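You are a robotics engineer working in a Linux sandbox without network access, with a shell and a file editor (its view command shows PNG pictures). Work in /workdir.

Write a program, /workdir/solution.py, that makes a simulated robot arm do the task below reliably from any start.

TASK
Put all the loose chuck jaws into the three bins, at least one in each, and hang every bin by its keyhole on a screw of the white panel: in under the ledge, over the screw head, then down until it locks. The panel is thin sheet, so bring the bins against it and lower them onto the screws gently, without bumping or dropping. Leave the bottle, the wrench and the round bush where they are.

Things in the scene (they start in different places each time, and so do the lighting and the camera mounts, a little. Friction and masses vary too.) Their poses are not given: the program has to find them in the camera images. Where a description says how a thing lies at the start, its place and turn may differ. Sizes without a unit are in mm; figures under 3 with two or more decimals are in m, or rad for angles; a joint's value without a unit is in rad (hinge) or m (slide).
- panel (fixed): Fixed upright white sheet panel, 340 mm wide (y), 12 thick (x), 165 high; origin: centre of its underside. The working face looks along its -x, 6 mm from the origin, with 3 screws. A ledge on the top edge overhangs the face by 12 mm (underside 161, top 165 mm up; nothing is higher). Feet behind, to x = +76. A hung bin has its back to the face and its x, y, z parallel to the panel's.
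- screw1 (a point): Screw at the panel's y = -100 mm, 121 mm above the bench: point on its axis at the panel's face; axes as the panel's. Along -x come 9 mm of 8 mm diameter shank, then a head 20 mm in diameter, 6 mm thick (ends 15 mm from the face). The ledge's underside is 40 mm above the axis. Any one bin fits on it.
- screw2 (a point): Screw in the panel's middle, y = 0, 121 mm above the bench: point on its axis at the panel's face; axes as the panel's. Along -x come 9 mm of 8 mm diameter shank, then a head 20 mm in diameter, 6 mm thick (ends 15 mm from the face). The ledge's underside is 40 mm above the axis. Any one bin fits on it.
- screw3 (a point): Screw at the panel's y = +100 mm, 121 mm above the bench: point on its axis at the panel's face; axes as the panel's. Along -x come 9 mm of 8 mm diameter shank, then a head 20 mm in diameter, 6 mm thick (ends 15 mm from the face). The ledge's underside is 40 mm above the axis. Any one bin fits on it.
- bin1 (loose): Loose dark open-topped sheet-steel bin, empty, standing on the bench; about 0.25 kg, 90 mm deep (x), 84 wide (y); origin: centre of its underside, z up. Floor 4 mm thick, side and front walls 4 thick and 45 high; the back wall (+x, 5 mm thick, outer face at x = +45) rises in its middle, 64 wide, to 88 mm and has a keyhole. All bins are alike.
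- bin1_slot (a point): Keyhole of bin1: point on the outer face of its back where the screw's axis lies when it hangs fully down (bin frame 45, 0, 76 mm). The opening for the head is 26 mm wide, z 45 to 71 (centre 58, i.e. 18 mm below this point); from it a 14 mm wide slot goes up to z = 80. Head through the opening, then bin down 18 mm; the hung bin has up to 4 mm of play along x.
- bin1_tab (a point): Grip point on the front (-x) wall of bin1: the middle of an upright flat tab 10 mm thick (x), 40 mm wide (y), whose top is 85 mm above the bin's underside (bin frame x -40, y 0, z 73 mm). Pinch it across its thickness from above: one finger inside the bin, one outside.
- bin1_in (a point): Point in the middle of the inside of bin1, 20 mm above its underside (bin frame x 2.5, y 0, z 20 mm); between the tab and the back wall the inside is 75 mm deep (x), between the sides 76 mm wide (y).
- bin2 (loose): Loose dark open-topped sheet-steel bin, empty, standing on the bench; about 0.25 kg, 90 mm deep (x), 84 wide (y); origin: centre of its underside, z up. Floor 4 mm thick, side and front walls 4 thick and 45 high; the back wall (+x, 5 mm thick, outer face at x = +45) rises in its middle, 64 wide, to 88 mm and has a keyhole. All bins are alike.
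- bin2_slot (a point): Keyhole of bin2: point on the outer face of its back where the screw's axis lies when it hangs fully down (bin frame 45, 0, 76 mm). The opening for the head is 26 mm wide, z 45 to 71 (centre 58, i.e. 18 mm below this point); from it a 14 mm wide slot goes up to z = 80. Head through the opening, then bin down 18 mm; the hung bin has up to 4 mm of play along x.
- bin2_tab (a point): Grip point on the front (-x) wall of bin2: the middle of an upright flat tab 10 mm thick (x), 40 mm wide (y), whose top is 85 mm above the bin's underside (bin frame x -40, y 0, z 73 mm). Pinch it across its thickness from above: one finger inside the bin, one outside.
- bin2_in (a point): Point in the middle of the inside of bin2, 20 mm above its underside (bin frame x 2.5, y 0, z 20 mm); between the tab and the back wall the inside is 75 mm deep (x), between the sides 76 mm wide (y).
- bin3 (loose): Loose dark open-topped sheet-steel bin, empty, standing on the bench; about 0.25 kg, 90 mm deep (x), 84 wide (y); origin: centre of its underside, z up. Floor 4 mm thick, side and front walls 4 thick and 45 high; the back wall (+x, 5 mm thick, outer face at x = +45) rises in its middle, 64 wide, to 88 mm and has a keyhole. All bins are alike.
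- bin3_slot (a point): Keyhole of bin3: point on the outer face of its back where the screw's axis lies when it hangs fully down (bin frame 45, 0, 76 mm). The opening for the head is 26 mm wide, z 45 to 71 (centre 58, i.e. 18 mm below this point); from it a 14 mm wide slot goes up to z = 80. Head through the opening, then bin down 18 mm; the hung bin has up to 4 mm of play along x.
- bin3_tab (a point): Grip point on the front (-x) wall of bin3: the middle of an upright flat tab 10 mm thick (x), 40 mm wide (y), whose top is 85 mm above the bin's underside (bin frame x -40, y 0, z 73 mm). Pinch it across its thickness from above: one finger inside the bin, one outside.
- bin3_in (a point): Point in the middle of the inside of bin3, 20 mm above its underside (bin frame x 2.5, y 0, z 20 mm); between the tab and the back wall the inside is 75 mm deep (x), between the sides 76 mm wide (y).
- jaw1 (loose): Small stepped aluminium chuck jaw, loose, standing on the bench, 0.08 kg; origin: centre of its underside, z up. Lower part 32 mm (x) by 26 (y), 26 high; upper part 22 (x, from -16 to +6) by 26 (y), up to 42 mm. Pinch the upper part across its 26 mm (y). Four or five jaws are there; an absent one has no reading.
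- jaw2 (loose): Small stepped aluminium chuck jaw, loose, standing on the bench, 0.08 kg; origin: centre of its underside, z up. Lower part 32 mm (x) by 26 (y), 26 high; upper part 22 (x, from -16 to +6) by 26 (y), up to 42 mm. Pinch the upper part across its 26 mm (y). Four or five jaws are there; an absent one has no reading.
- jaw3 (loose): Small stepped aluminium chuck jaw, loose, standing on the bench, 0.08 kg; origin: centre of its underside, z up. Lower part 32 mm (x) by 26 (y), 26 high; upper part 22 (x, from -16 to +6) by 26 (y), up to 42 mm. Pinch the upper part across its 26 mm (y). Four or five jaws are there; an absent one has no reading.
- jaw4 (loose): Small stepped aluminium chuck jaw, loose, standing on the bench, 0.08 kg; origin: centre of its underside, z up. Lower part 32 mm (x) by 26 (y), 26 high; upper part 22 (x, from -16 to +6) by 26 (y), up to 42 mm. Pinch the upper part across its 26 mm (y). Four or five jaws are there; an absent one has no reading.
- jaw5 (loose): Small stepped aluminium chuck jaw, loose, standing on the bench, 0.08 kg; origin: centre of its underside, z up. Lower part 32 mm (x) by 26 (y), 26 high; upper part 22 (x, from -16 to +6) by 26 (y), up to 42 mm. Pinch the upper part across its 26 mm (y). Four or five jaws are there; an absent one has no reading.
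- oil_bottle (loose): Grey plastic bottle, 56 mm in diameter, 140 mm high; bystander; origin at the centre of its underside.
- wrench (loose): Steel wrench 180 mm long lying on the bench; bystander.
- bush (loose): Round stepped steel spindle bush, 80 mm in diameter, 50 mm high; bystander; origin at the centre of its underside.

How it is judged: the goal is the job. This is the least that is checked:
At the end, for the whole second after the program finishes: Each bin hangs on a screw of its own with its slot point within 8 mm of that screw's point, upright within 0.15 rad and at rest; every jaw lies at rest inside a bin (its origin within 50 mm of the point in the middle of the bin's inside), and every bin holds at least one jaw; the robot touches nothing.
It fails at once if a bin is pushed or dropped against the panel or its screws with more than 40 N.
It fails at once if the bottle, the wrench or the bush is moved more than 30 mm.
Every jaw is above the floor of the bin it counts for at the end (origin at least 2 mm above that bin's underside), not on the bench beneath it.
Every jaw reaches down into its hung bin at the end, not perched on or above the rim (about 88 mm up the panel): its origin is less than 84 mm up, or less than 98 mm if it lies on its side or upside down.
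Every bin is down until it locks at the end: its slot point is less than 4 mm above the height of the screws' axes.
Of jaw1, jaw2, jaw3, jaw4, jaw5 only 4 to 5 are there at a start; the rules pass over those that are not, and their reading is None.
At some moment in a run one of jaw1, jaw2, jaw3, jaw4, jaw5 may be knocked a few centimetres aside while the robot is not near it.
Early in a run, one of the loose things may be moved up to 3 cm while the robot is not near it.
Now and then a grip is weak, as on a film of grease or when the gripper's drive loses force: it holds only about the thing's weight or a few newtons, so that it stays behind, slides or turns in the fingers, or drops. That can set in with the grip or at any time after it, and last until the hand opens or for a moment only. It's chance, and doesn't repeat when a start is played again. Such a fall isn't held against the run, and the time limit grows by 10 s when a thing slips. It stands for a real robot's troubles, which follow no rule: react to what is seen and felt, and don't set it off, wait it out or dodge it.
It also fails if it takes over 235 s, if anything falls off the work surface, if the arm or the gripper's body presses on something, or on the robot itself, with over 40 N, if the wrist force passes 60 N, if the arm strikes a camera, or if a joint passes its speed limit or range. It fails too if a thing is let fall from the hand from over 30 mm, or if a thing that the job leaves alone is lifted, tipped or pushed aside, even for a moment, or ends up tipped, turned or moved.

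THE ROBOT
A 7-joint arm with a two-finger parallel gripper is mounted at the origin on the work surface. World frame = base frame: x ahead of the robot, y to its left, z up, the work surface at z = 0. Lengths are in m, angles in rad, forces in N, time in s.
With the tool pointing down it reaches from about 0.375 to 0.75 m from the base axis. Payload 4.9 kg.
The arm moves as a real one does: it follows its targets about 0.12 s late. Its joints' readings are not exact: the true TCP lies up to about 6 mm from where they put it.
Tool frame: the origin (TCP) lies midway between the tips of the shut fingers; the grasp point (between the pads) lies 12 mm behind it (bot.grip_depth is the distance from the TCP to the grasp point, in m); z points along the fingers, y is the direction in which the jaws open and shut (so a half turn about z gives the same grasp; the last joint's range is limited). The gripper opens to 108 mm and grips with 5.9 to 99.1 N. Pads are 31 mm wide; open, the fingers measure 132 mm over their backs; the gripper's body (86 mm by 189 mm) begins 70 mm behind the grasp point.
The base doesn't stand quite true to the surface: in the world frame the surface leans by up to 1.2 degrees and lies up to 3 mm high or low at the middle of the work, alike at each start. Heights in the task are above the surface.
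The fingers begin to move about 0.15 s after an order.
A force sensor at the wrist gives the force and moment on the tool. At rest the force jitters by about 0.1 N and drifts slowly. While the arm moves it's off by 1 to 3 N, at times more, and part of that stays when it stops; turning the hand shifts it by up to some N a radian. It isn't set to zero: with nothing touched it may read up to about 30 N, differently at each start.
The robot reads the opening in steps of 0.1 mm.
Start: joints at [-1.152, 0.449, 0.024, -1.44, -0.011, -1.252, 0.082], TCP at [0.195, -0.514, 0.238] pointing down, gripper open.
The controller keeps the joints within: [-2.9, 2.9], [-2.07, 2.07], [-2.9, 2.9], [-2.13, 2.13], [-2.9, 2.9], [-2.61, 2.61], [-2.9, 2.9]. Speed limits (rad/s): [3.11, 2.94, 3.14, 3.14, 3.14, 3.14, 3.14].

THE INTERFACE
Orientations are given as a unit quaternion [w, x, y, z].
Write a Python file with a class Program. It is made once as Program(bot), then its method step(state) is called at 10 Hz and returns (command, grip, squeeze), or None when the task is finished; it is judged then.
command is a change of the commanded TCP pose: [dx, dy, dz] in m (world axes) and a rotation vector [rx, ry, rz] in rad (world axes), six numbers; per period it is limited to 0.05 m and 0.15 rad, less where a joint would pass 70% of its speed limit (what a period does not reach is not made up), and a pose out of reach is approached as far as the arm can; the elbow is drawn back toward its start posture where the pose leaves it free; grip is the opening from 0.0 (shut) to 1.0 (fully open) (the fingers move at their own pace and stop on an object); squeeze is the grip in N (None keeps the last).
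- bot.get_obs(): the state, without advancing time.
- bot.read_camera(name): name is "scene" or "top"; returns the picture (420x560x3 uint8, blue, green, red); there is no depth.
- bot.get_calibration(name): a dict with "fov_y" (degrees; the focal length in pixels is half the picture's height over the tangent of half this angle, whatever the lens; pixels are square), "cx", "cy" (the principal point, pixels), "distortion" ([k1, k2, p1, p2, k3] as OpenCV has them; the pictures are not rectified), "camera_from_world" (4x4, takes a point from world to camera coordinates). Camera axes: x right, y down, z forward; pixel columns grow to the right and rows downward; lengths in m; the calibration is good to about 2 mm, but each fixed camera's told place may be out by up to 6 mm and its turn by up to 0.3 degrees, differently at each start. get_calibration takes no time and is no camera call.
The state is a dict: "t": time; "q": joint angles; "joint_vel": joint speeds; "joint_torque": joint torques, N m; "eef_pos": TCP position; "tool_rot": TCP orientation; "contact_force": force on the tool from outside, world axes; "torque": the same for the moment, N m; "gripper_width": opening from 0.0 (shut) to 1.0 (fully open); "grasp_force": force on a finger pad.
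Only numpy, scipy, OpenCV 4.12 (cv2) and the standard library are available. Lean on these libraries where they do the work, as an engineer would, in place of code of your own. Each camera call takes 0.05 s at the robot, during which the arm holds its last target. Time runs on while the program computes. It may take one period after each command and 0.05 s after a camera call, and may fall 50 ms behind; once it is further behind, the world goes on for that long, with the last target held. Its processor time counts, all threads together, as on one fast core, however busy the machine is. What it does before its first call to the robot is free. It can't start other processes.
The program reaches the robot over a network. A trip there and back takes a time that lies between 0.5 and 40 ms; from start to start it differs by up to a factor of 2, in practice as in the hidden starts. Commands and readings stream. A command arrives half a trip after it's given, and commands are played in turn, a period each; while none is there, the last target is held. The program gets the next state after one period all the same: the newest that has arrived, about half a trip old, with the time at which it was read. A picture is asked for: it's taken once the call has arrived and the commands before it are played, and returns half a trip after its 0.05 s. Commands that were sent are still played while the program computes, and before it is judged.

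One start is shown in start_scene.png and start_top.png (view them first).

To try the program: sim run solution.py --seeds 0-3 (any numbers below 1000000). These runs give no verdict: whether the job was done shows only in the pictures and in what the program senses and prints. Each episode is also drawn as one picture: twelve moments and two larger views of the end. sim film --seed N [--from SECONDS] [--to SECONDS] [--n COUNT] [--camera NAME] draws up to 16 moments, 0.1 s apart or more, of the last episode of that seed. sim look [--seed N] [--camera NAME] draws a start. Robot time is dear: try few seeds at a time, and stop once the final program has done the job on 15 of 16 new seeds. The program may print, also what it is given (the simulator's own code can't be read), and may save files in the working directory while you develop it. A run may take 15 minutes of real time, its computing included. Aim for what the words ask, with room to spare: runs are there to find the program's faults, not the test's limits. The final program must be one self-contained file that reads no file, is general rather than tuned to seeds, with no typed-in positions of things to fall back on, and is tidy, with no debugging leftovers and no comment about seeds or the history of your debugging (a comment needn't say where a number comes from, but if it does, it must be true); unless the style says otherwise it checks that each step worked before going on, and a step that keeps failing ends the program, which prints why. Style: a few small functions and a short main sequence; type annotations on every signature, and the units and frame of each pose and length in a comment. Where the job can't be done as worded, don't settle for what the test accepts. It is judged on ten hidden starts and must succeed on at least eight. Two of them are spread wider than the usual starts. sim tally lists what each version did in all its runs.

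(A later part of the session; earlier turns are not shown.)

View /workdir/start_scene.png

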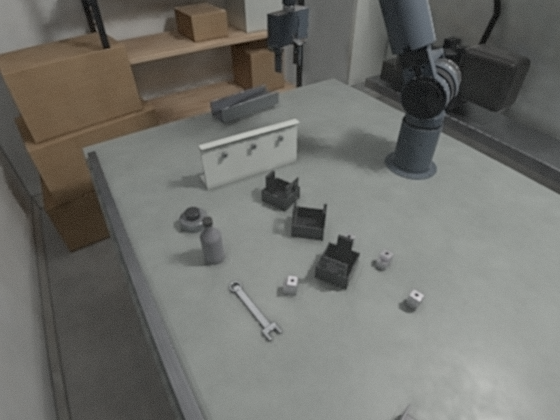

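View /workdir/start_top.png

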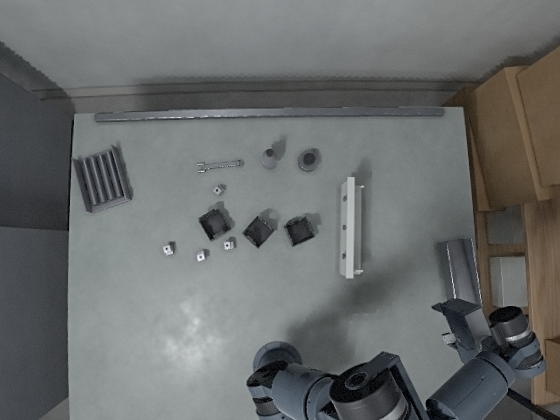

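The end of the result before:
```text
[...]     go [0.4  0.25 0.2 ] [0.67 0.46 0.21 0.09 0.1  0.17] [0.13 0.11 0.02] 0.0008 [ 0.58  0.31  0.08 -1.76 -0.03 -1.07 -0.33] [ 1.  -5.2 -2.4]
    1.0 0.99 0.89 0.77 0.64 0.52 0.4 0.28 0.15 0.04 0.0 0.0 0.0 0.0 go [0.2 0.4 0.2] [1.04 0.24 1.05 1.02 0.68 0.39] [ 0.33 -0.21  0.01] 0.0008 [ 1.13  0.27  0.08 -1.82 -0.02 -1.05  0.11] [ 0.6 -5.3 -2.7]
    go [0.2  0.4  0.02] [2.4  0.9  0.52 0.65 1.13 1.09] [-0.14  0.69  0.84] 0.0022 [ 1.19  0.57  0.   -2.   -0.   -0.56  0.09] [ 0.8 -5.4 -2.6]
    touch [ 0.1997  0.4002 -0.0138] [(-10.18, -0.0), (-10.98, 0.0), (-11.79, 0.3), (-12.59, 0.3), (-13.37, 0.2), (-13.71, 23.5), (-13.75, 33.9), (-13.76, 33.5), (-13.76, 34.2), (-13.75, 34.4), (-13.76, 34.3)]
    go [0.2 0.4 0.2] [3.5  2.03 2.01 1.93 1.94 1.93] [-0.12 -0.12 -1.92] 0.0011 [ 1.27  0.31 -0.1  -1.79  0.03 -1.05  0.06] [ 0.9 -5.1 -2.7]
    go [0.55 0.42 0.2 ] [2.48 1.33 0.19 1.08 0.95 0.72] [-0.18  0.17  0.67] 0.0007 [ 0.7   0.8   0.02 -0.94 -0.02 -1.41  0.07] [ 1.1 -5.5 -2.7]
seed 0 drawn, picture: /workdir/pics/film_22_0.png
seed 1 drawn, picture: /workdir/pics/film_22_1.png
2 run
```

```bash
cd /workdir; cat > v2.py <<'E'
import pickle,cv2,numpy as np
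d=pickle.load(open('data/p0.pkl','rb'))
rows=[]
for c in('scene','top'):
    k=d['cal'][c];T=k['camera_from_world'];f=210/np.tan(np.radians(k['fov_y']/2));K=np.array([[f,0,k['cx']],[0,f,k['cy']],[0,0,1]])
    t=[]
    for st,im in d['shots'][:8]:
        u=cv2.projectPoints(st['eef_pos'][None],cv2.Rodrigues(T[:3,:3])[0],T[:3,3],K,k['distortion'])[0].ravel()
        I=cv2.getRectSubPix(np.mean(im[c],0).astype(np.uint8),(91,91),(float(u[0]),float(u[1]-15)))
        I=cv2.resize(I,None,fx=5,fy=5,interpolation=cv2.INTER_CUBIC);cv2.circle(I,(227,227+75),2,(0,0,255),-1);t.append(I)
    rows+=[np.hstack(t[:4]),np.hstack(t[4:])]
cv2.imwrite('pics/a.png',np.vstack(rows))
E
python3 v2.py
```

View /workdir/pics/a.png

View /workdir/pics/film_22_1.png

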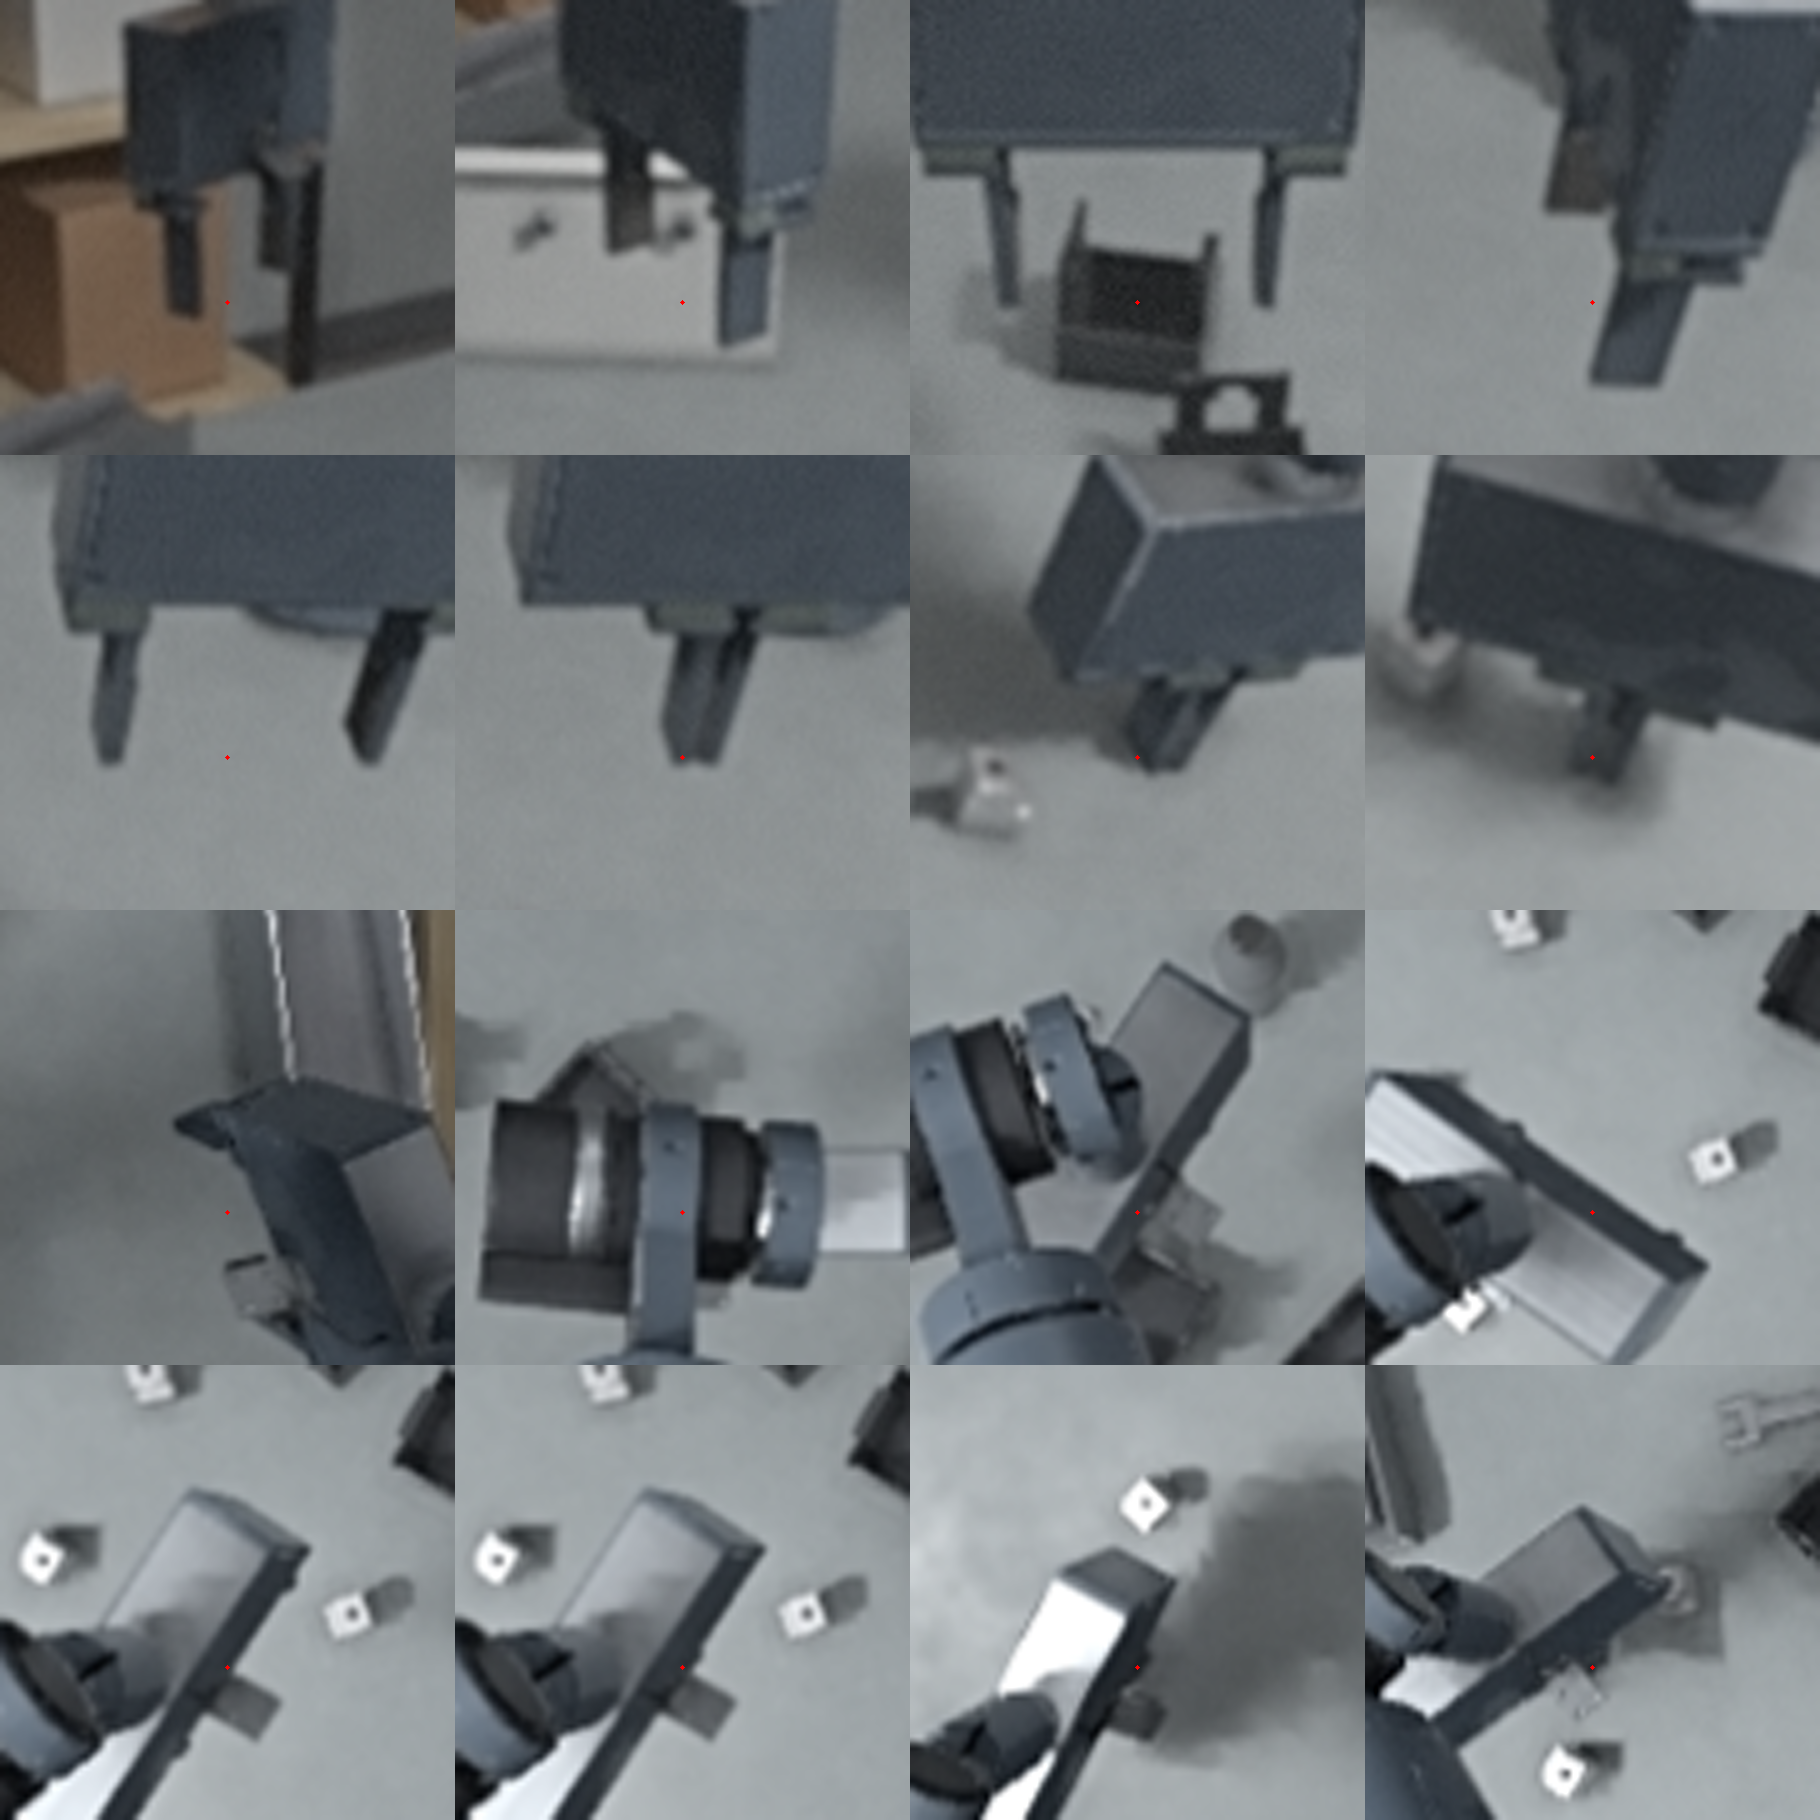

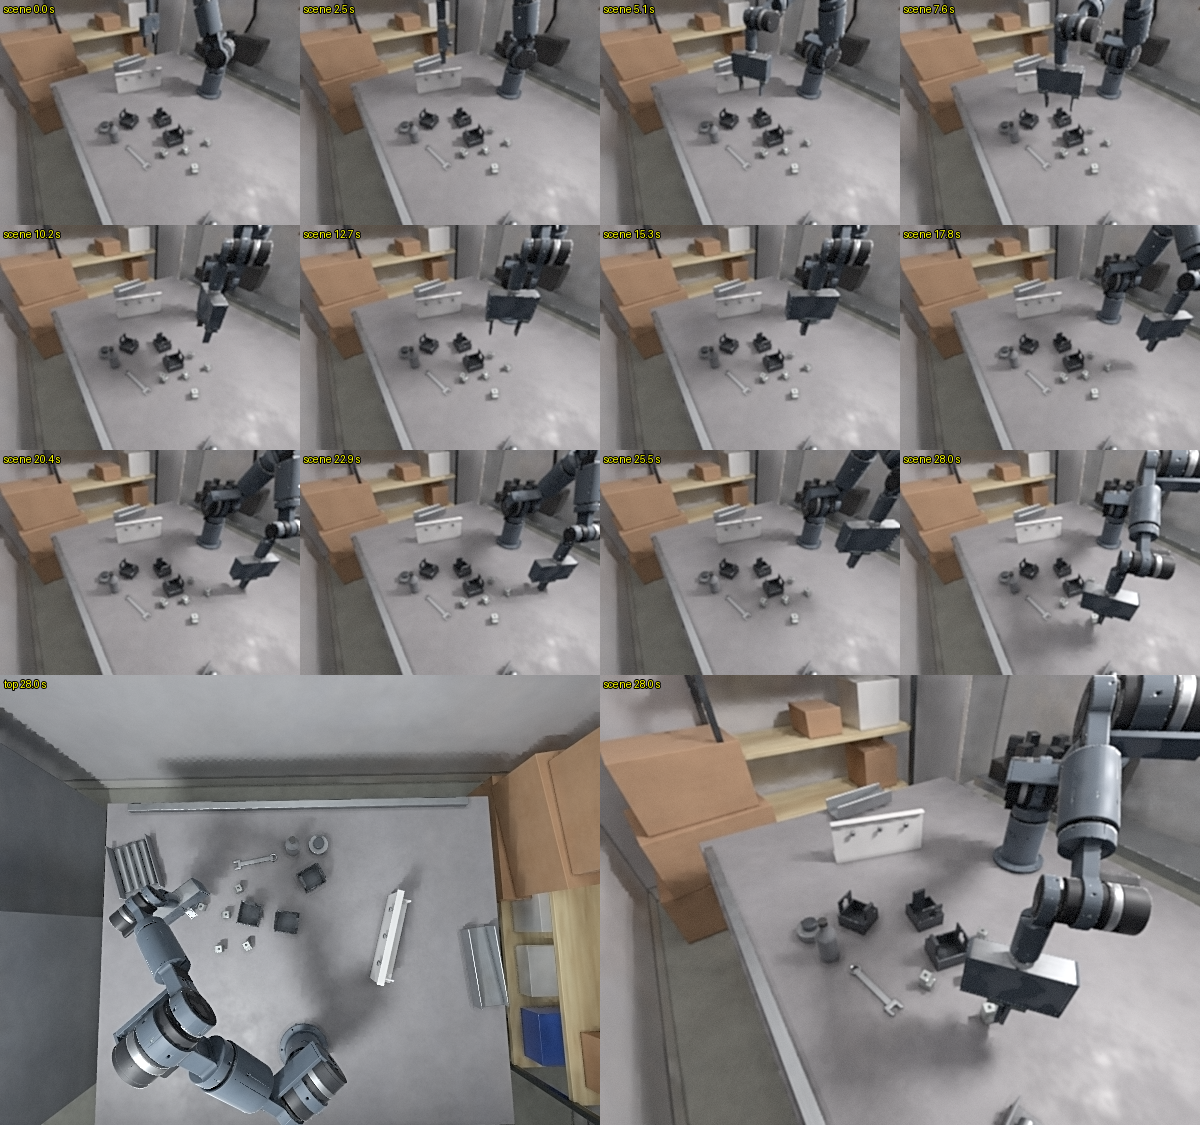

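```bash
cd /workdir; cat > v3.py <<'E'
import pickle,cv2,numpy as np
rows=[]
for i in (7,8,17,19):
    d=pickle.load(open(f'data/g{i:02d}.pkl','rb'));t=[]
    for c,(x0,x1,y0,y1) in(('top',(130,250,180,280)),('scene',(310,470,220,320))):
        t.append(cv2.resize(np.mean(d['im'][c],0).astype(np.uint8)[y0:y1,x0:x1],None,fx=5,fy=5,interpolation=cv2.INTER_CUBIC))
    rows.append(np.hstack(t))
cv2.imwrite('pics/a.png',np.vstack(rows))
rows=[]
for i in (3,8,10,12):
    d=pickle.load(open(f'data/g{i:02d}.pkl','rb'));t=[]
    for c,(x0,x1,y0,y1) in(('top',(300,410,160,290)),('scene',(180,330,90,220))):
        t.append(cv2.resize(np.mean(d['im'][c],0).astype(np.uint8)[y0:y1,x0:x1],None,fx=4,fy=4,interpolation=cv2.INTER_CUBIC))
    rows.append(np.hstack(t))
cv2.imwrite('pics/b.png',np.vstack([np.hstack(rows[:2]),np.hstack(rows[2:])]))
E
python3 v3.py
```

View /workdir/pics/a.png

View /workdir/pics/b.png

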